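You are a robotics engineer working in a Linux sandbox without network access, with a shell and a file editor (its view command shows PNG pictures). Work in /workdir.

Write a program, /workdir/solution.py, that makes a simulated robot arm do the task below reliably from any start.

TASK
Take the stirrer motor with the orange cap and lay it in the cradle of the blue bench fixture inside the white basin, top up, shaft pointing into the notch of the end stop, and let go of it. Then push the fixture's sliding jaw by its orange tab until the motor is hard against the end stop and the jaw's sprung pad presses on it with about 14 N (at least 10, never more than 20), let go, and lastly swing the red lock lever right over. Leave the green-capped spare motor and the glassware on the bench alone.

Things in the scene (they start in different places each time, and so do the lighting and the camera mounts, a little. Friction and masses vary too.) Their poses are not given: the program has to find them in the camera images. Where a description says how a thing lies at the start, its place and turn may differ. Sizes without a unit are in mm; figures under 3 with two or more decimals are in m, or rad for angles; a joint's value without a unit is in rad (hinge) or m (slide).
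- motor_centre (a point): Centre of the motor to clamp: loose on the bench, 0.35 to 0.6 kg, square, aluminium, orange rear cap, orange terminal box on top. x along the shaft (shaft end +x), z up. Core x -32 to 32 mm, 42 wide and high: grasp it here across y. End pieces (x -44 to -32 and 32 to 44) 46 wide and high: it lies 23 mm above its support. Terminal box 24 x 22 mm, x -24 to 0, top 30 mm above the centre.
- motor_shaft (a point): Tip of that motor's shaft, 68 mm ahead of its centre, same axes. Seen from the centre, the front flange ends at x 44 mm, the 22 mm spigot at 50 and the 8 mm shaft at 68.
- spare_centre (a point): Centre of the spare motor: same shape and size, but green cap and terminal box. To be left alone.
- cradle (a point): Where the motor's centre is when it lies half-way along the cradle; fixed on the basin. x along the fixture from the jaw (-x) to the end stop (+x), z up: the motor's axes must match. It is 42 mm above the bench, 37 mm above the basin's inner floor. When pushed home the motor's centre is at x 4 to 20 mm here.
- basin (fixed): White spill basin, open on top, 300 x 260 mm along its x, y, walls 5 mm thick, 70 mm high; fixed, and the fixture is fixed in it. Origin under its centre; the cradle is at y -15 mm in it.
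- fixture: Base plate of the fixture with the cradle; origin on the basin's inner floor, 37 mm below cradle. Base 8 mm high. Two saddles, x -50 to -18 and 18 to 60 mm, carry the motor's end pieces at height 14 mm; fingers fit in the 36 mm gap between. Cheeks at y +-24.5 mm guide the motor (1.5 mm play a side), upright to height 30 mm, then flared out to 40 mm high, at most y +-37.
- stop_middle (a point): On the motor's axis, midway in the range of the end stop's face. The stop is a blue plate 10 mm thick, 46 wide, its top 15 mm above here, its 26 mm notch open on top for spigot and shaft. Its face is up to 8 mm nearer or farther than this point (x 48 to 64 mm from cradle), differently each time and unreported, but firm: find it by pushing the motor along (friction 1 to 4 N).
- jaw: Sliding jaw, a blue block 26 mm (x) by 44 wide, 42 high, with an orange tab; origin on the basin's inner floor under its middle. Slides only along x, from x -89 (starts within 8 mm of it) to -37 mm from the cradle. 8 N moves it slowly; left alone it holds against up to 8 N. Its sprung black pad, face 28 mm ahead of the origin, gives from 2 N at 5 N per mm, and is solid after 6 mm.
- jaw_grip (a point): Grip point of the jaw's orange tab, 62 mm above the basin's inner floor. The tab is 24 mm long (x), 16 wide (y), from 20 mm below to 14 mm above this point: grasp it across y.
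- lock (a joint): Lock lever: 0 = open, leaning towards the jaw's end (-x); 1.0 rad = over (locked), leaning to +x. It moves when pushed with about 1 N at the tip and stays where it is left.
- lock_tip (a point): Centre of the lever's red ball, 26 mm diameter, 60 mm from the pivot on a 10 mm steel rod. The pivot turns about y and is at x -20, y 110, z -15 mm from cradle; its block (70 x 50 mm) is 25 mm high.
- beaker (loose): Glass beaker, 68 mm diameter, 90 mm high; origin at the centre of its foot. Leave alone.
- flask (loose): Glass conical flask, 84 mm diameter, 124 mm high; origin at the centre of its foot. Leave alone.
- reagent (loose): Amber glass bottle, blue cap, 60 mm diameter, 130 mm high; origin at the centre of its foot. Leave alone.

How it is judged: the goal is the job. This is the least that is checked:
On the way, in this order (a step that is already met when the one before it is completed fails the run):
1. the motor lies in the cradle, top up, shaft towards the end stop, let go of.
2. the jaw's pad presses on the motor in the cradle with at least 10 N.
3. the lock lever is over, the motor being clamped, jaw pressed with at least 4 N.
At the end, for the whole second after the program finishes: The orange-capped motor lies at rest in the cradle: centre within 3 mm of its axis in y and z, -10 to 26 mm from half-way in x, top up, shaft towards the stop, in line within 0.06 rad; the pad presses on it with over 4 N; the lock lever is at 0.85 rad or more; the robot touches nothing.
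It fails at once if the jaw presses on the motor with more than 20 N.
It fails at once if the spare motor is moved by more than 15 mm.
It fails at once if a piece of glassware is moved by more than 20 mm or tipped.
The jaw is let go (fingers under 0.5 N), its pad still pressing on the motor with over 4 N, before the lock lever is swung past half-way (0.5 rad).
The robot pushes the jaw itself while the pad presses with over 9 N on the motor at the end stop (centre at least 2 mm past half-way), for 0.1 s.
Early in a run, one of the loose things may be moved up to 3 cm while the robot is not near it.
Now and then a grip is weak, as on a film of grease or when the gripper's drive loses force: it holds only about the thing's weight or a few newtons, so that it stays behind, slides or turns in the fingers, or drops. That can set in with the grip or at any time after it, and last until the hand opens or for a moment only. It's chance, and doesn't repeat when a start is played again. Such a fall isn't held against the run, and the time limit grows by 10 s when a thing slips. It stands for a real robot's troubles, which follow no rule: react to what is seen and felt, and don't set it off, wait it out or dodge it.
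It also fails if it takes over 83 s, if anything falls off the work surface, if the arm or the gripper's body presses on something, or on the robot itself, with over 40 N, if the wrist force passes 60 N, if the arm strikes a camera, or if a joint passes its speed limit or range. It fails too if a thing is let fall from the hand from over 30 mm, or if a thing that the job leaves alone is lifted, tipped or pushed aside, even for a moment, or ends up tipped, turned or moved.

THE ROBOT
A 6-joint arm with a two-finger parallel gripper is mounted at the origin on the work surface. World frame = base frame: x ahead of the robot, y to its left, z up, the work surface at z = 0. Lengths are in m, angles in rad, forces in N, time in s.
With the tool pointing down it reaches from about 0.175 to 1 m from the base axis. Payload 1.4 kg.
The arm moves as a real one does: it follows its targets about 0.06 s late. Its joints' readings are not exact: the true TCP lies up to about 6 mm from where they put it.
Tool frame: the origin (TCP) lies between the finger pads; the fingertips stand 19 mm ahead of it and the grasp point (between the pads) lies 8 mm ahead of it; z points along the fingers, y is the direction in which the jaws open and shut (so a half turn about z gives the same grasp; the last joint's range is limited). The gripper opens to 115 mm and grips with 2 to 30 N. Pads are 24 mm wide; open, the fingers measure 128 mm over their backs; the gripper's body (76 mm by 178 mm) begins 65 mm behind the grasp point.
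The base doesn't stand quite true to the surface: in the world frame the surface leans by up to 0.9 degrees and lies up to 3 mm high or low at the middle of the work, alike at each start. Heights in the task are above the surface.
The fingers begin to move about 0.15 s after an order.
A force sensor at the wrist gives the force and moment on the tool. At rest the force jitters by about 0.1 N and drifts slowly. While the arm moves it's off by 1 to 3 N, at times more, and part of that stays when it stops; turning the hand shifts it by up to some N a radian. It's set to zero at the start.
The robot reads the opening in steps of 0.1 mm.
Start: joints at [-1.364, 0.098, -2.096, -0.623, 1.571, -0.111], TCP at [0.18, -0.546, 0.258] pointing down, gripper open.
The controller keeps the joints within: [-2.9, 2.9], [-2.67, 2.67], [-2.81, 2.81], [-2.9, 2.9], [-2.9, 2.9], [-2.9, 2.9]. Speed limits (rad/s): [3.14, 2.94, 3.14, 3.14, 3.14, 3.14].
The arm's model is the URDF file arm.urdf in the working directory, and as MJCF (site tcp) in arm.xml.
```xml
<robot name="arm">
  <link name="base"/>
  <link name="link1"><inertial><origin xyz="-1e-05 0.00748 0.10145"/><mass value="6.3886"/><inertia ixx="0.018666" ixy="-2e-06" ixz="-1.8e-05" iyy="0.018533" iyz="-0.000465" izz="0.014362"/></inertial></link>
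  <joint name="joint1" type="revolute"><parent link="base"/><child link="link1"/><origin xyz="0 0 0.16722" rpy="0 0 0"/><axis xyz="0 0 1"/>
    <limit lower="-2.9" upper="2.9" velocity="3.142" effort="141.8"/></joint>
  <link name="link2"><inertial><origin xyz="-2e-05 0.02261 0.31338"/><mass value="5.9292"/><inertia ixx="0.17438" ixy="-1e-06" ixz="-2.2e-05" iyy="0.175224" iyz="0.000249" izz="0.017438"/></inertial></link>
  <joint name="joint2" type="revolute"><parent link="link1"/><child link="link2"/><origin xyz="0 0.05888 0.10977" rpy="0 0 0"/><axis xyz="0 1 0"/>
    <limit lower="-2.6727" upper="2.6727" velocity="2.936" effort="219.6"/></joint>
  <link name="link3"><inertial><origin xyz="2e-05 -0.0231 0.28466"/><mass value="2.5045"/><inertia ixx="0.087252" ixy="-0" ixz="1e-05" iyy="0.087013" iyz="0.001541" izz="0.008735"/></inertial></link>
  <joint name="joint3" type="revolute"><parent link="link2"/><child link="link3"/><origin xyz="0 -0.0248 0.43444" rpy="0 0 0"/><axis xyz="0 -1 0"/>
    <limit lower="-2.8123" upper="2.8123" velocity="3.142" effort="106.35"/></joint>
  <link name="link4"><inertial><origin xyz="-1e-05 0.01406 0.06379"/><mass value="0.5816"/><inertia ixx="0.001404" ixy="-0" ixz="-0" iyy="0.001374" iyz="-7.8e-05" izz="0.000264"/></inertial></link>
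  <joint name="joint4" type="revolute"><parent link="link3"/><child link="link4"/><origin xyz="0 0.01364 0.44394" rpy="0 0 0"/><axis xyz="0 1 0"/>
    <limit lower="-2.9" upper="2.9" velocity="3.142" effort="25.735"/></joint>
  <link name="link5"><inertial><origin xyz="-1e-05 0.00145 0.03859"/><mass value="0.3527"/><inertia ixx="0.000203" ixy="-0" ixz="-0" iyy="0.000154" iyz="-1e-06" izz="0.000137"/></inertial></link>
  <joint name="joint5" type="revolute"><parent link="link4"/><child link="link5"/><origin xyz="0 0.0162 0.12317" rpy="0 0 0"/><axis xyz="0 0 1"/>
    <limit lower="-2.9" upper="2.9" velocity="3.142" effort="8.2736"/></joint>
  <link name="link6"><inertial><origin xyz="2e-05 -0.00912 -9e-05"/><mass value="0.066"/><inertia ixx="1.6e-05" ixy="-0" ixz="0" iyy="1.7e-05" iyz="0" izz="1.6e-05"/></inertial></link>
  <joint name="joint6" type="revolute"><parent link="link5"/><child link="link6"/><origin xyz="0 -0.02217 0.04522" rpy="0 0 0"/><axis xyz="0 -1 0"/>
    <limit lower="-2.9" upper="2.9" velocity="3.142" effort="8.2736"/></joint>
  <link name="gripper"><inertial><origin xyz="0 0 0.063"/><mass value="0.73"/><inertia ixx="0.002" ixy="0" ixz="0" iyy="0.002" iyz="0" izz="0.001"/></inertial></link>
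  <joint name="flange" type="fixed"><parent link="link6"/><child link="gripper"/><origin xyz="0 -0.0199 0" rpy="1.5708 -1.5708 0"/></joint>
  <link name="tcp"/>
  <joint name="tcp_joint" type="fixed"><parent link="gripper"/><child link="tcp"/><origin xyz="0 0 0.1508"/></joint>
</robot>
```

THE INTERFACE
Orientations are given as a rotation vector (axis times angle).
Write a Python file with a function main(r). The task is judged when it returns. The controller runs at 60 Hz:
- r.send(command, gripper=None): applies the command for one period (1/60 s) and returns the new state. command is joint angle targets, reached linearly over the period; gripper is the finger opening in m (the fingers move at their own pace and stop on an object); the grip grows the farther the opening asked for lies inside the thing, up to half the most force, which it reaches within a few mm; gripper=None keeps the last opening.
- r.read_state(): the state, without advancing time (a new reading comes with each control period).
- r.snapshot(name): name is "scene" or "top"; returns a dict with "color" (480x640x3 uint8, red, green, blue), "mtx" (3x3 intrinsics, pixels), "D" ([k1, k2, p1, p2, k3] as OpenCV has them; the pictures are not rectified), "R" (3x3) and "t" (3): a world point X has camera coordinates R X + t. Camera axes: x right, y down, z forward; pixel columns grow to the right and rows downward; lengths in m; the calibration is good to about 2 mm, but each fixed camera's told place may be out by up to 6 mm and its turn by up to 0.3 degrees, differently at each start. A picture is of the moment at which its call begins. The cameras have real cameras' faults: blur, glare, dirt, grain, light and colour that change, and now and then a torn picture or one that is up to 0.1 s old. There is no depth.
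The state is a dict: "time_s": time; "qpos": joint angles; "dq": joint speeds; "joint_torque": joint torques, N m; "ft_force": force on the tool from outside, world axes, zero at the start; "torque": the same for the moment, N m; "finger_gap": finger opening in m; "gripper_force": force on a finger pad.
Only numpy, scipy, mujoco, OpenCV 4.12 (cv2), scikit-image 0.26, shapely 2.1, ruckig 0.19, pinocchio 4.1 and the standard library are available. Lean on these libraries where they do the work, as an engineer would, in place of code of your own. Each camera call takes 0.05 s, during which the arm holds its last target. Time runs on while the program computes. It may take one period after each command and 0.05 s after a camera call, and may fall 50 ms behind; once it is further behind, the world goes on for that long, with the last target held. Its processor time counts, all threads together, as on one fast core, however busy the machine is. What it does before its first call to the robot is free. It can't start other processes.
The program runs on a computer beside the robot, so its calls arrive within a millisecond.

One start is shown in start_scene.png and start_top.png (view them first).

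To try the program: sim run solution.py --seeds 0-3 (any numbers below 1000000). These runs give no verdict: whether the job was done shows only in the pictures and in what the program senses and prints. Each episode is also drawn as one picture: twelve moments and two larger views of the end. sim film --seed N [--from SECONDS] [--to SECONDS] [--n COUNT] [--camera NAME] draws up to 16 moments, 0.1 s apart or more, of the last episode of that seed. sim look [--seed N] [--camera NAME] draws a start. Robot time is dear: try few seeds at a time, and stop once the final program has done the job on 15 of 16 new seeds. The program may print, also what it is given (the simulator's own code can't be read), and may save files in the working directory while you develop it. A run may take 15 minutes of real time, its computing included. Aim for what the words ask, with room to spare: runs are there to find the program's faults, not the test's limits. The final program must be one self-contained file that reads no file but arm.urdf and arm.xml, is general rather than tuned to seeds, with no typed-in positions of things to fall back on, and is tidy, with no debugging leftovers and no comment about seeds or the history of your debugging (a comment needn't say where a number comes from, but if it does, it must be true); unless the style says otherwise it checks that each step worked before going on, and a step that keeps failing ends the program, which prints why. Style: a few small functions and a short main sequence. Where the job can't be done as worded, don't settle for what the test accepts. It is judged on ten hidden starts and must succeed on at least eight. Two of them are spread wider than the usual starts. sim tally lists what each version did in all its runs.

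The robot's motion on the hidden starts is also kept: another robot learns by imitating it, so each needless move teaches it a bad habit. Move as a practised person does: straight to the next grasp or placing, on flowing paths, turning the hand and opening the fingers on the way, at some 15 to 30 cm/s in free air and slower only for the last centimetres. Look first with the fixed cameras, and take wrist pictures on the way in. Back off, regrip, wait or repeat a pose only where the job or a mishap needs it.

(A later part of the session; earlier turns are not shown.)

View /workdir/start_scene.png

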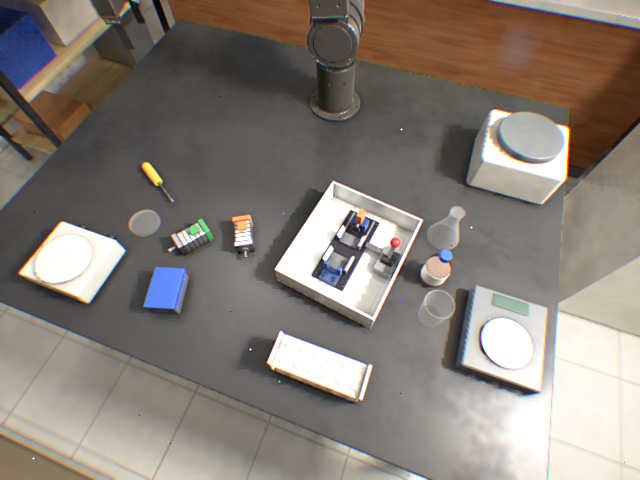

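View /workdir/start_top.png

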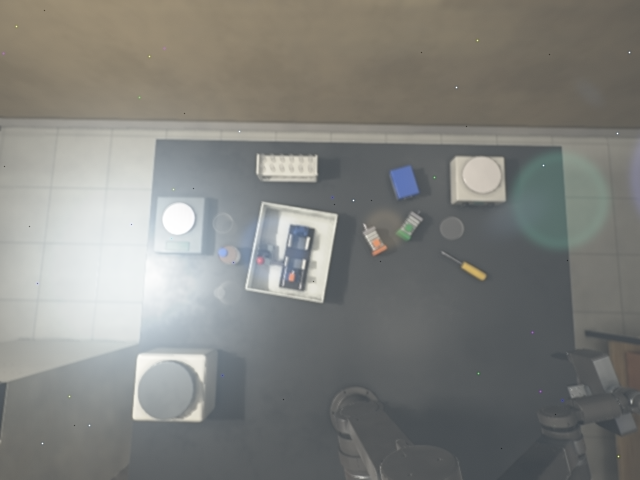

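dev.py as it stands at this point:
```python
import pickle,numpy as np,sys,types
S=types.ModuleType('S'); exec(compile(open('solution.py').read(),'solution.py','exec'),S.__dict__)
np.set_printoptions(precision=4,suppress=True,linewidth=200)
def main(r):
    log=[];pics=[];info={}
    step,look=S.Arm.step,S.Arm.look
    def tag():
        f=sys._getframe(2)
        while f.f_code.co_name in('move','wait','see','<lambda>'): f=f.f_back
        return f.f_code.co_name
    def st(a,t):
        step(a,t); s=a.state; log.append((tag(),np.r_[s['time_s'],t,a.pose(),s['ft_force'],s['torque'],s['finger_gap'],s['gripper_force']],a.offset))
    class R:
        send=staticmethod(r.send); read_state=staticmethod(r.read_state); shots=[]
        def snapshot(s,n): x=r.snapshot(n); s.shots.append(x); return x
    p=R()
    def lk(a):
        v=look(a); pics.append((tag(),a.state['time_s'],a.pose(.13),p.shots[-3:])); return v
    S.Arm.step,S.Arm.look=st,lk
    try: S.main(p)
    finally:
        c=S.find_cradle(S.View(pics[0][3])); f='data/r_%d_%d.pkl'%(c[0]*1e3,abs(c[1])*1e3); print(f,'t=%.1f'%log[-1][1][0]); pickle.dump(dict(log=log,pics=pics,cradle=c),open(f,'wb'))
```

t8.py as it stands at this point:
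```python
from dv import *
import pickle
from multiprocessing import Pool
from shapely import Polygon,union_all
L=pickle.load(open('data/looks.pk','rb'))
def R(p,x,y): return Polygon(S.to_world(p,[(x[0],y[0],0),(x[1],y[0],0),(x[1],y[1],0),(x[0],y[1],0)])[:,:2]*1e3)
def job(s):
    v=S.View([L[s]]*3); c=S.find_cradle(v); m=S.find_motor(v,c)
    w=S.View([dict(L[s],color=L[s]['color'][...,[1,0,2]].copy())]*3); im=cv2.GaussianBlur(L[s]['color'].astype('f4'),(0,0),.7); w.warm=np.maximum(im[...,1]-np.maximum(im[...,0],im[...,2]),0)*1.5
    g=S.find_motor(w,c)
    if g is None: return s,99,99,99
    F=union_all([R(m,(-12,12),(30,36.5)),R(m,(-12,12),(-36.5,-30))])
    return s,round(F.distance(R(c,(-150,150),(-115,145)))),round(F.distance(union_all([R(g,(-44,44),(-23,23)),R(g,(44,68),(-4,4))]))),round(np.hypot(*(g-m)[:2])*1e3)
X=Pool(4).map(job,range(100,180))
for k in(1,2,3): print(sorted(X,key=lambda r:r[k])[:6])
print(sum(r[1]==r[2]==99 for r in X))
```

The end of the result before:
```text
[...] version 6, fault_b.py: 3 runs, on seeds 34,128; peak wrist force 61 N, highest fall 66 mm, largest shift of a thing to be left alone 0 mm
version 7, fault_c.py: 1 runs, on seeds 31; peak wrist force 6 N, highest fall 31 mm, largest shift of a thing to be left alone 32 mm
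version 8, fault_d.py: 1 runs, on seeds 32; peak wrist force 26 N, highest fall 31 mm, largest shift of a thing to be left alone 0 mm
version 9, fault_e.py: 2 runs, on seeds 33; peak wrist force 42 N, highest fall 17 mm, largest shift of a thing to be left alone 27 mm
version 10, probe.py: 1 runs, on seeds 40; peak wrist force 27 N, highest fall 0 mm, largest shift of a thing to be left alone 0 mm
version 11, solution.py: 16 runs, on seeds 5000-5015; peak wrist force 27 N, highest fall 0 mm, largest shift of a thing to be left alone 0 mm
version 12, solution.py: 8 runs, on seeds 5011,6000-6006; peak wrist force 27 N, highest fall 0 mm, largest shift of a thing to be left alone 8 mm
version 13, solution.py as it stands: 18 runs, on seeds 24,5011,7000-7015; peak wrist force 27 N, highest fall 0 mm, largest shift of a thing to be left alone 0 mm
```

```bash
cd /workdir && cp solution.py sol_v13.py && sim run dev.py --seeds 6005 | tail -8; cat dv.py; python t8.py
```

```text
  peaks (forces smoothed over 0.04 s; joint_speed as a share of its limit): {'wrist_N': 25.87, 'joint_speed': 0.4}
  printed:
    The motor lies in the cradle.
    The motor is clamped 15 mm past half-way.
    The lock lever is over.
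    data/r_595_4.pkl t=15.9
seed 6005 drawn, picture: /workdir/pics/film_88_6005.png
1 run
import numpy as np,cv2,solution as S
def crop(shot,v,c,R=40,k=6,shapes=()):
    u=v.pixels(c[:3]).round(); im=cv2.resize(cv2.getRectSubPix(shot['color'],(2*R+1,2*R+1),tuple(map(float,u))),None,fx=k,fy=k,interpolation=cv2.INTER_CUBIC)[...,::-1].copy()
    for pose,parts in shapes:
        for p in parts:
            uv=(v.pixels(S.to_world(pose,p.reshape(-1,3)))-u+R+.5)*k-.5; cv2.polylines(im,[cv2.convexHull((uv*16).astype('i4'))],True,(0,255,0),1,cv2.LINE_AA,4)
    return im
def sheet(ims,n,f='z.png'):
    ims=list(ims)+[ims[0]*0]*(-len(ims)%n); cv2.imwrite(f,np.vstack([np.hstack(ims[k:k+n]) for k in range(0,len(ims),n)]))
[(123, 29, 49, 125), (124, 31, 43, 130), (148, 31, 55, 148), (167, 37, 125, 192), (105, 38, 112, 188), (131, 40, 67, 149)]
[(168, 201, 13, 90), (108, 208, 16, 118), (179, 310, 19, 125), (151, 117, 28, 98), (138, 195, 35, 126), (178, 155, 35, 112)]
[(168, 201, 13, 90), (151, 117, 28, 98), (113, 99, 99, 99), (120, 99, 99, 99), (140, 99, 99, 99), (145, 99, 99, 99)]
7
numpy/lib/_function_base_impl.py:3065: RuntimeWarning: invalid value encountered in divide
  c /= stddev[:, None]
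numpy/lib/_function_base_impl.py:3066: RuntimeWarning: invalid value encountered in divide
  c /= stddev[None, :]
numpy/lib/_function_base_impl.py:3065: RuntimeWarning: invalid value encountered in divide
  c /= stddev[:, None]
numpy/lib/_function_base_impl.py:3066: RuntimeWarning: invalid value encountered in divide
  c /= stddev[None, :]
numpy/lib/_function_base_impl.py:3065: RuntimeWarning: invalid value encountered in divide
  c /= stddev[:, None]
numpy/lib/_function_base_impl.py:3066: RuntimeWarning: invalid value encountered in divide
  c /= stddev[None, :]
numpy/lib/_function_base_impl.py:3065: RuntimeWarning: invalid value encountered in divide
  c /= stddev[:, None]
numpy/lib/_function_base_impl.py:3066: RuntimeWarning: invalid value encountered in divide
  c /= stddev[None, :]
```

```bash
cd /workdir && cat > t11.py <<'E'
from dv import *
import pickle
D=pickle.load(open('data/r_595_4.pkl','rb')); c=D['cradle']; ims=[]
for tag,t,h,sh in D['pics'][:2]:
    v=S.View(sh); m=S.find_motor(v,c)
    w=S.View(sh); im=cv2.GaussianBlur(cv2.undistort(np.median([s['color'] for s in sh],0).astype('f4'),sh[0]['mtx'],sh[0]['D']),(0,0),.7); w.warm=np.maximum(im[...,1]-np.maximum(im[...,0],im[...,2]),0)*1.5
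    g=S.find_motor(w,c); print(tag,t,m,g,S.to_local(m,g),g[3]-m[3])
    u=dict(sh[0],color=cv2.undistort(sh[0]['color'],sh[0]['mtx'],sh[0]['D']))
    ims+=[crop(u,v,m,60,5),crop(u,v,m,60,5,[(m,S.MOTOR),(g,S.MOTOR)])]
sheet(ims,2)
for tag,x,o in D['log']:
    if tag in('grasp','move_gently') and x[0]<7 and round(x[0]*60)%4==0: print(tag,x[[0,7,9,10,11,15,16]].round(3))
E
python t11.py 2>&1 | head -60
```

View /workdir/z.png

```text
survey 0.05 [ 0.57073058 -0.22480191  0.03052476  0.61477346] [ 0.46030052 -0.17301063  0.02877871 -0.20391826] [-60.3389393  106.00163483  -1.7460524 ] -0.8186917278529917
register 2.4833 [ 0.54817352 -0.21072899  0.03019503  0.61540042] [ 0.4603123  -0.17281945  0.02877158 -0.20375981] [-49.85778151  81.67575589  -1.42344715] -0.8191602219858994
move_gently [2.6   0.146 2.2   3.77  0.168 0.06  0.   ]
move_gently [2.667 0.146 2.054 3.956 0.268 0.06  0.   ]
move_gently [2.733 0.146 1.437 3.315 0.157 0.06  0.   ]
move_gently [2.8   0.146 2.091 2.95  0.479 0.06  0.   ]
move_gently [2.867 0.143 2.697 3.302 0.394 0.06  0.   ]
move_gently [2.933 0.137 2.336 4.164 1.056 0.06  0.   ]
move_gently [3.    0.129 2.161 4.808 0.956 0.06  0.   ]
move_gently [3.067 0.122 2.113 4.623 0.44  0.06  0.   ]
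move_gently [3.133 0.115 2.28  4.348 0.331 0.06  0.   ]
move_gently [3.2   0.108 2.268 4.008 0.572 0.06  0.   ]
move_gently [3.267 0.1   2.192 4.361 0.028 0.06  0.   ]
move_gently [3.333 0.092 2.122 4.251 0.515 0.06  0.   ]
move_gently [ 3.4    0.084  2.175  3.647 -0.768  0.06   0.   ]
move_gently [ 3.467  0.075  1.99   2.619 -0.352  0.06   0.   ]
move_gently [ 3.533  0.067  1.998  3.235 -0.345  0.06   0.   ]
move_gently [3.6   0.059 2.37  3.025 0.21  0.06  0.   ]
move_gently [3.667 0.052 1.255 4.04  1.593 0.06  1.485]
move_gently [3.733 0.05  4.211 4.542 4.684 0.06  1.051]
move_gently [3.8   0.047 5.632 3.678 9.568 0.06  4.931]
move_gently [3.867 0.046 5.133 4.164 9.26  0.06  4.632]
move_gently [3.933 0.046 4.657 3.805 9.077 0.06  4.443]
grasp [4.    0.046 4.389 4.153 9.389 0.06  4.47 ]
grasp [4.067 0.046 4.345 4.068 9.139 0.06  4.479]
grasp [4.133 0.046 1.765 5.303 6.523 0.058 3.228]
grasp [4.2   0.045 0.303 5.165 5.224 0.05  2.487]
grasp [ 4.267  0.045  6.351  1.24   4.618  0.042 20.441]
grasp [ 4.333  0.045  4.011  2.798  2.053  0.042 19.32 ]
```

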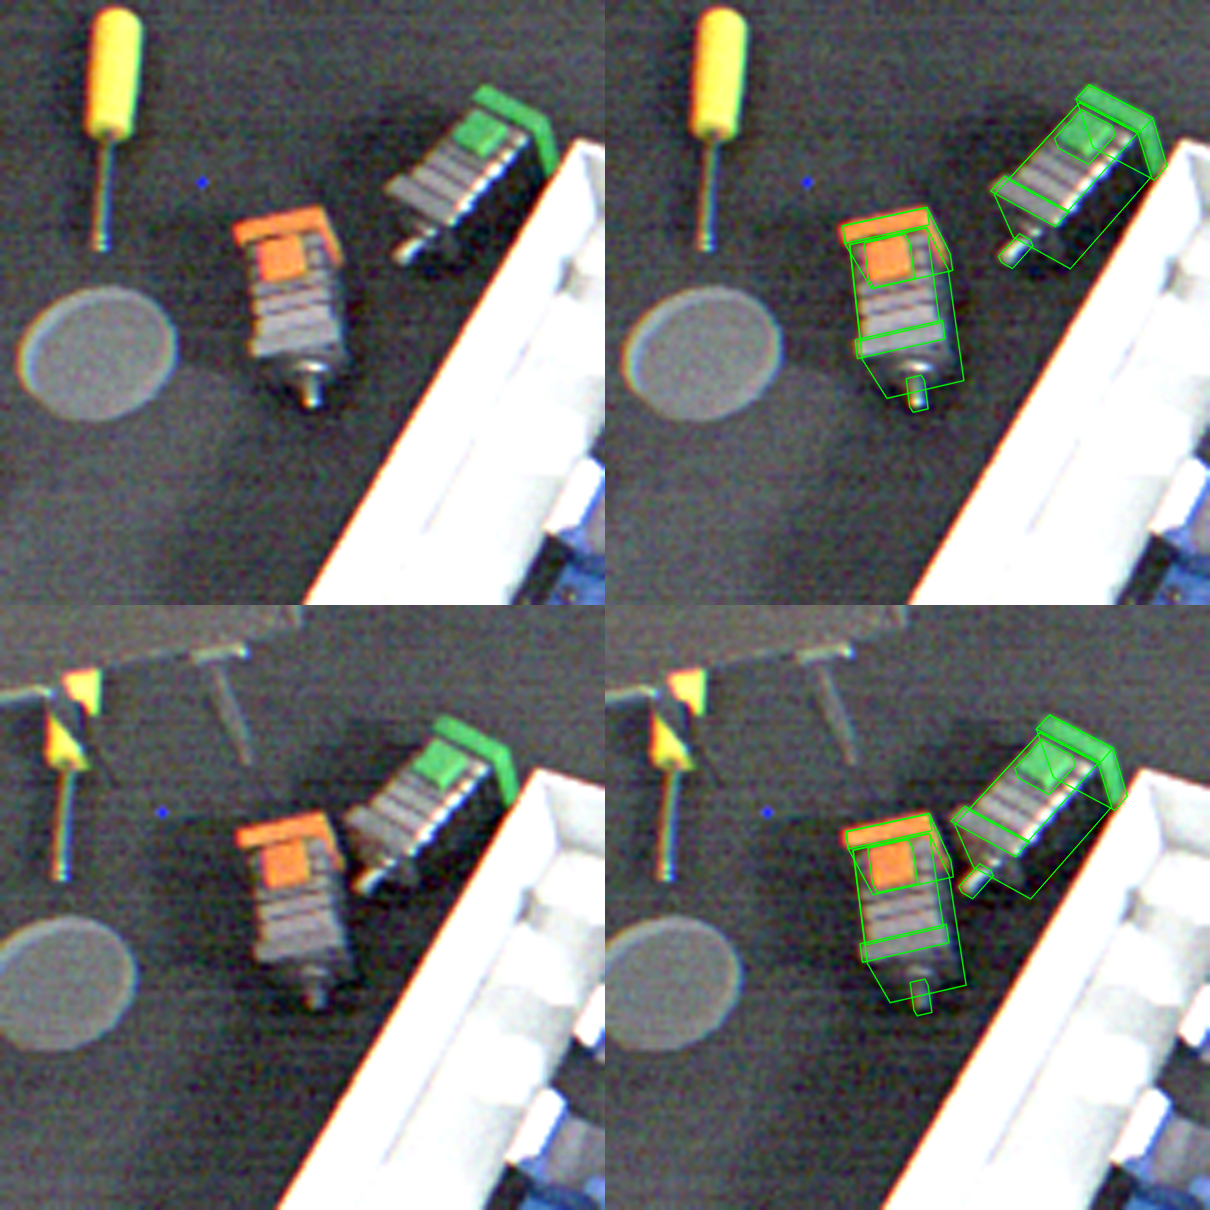

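```bash
cd /workdir && cmp solution.py sol_v13.py && python -m py_compile solution.py && echo unchanged; sim tally | tail -5
```

```text
unchanged
version 9, fault_e.py: 2 runs, on seeds 33; peak wrist force 42 N, highest fall 17 mm, largest shift of a thing to be left alone 27 mm
version 10, probe.py: 1 runs, on seeds 40; peak wrist force 27 N, highest fall 0 mm, largest shift of a thing to be left alone 0 mm
version 11, solution.py: 16 runs, on seeds 5000-5015; peak wrist force 27 N, highest fall 0 mm, largest shift of a thing to be left alone 0 mm
version 12, solution.py: 8 runs, on seeds 5011,6000-6006; peak wrist force 27 N, highest fall 0 mm, largest shift of a thing to be left alone 8 mm
version 13, solution.py as it stands: 18 runs, on seeds 24,5011,7000-7015; peak wrist force 27 N, highest fall 0 mm, largest shift of a thing to be left alone 0 mm
```

```bash
cd /workdir && sim tally | grep -n "dev.py"
```

```text
4:version 4, dev.py: 18 runs, on seeds 3,7,9,20-26,110,118,128,146,170-171,6005; peak wrist force 34 N, highest fall 6 mm, largest shift of a thing to be left alone 8 mm
```

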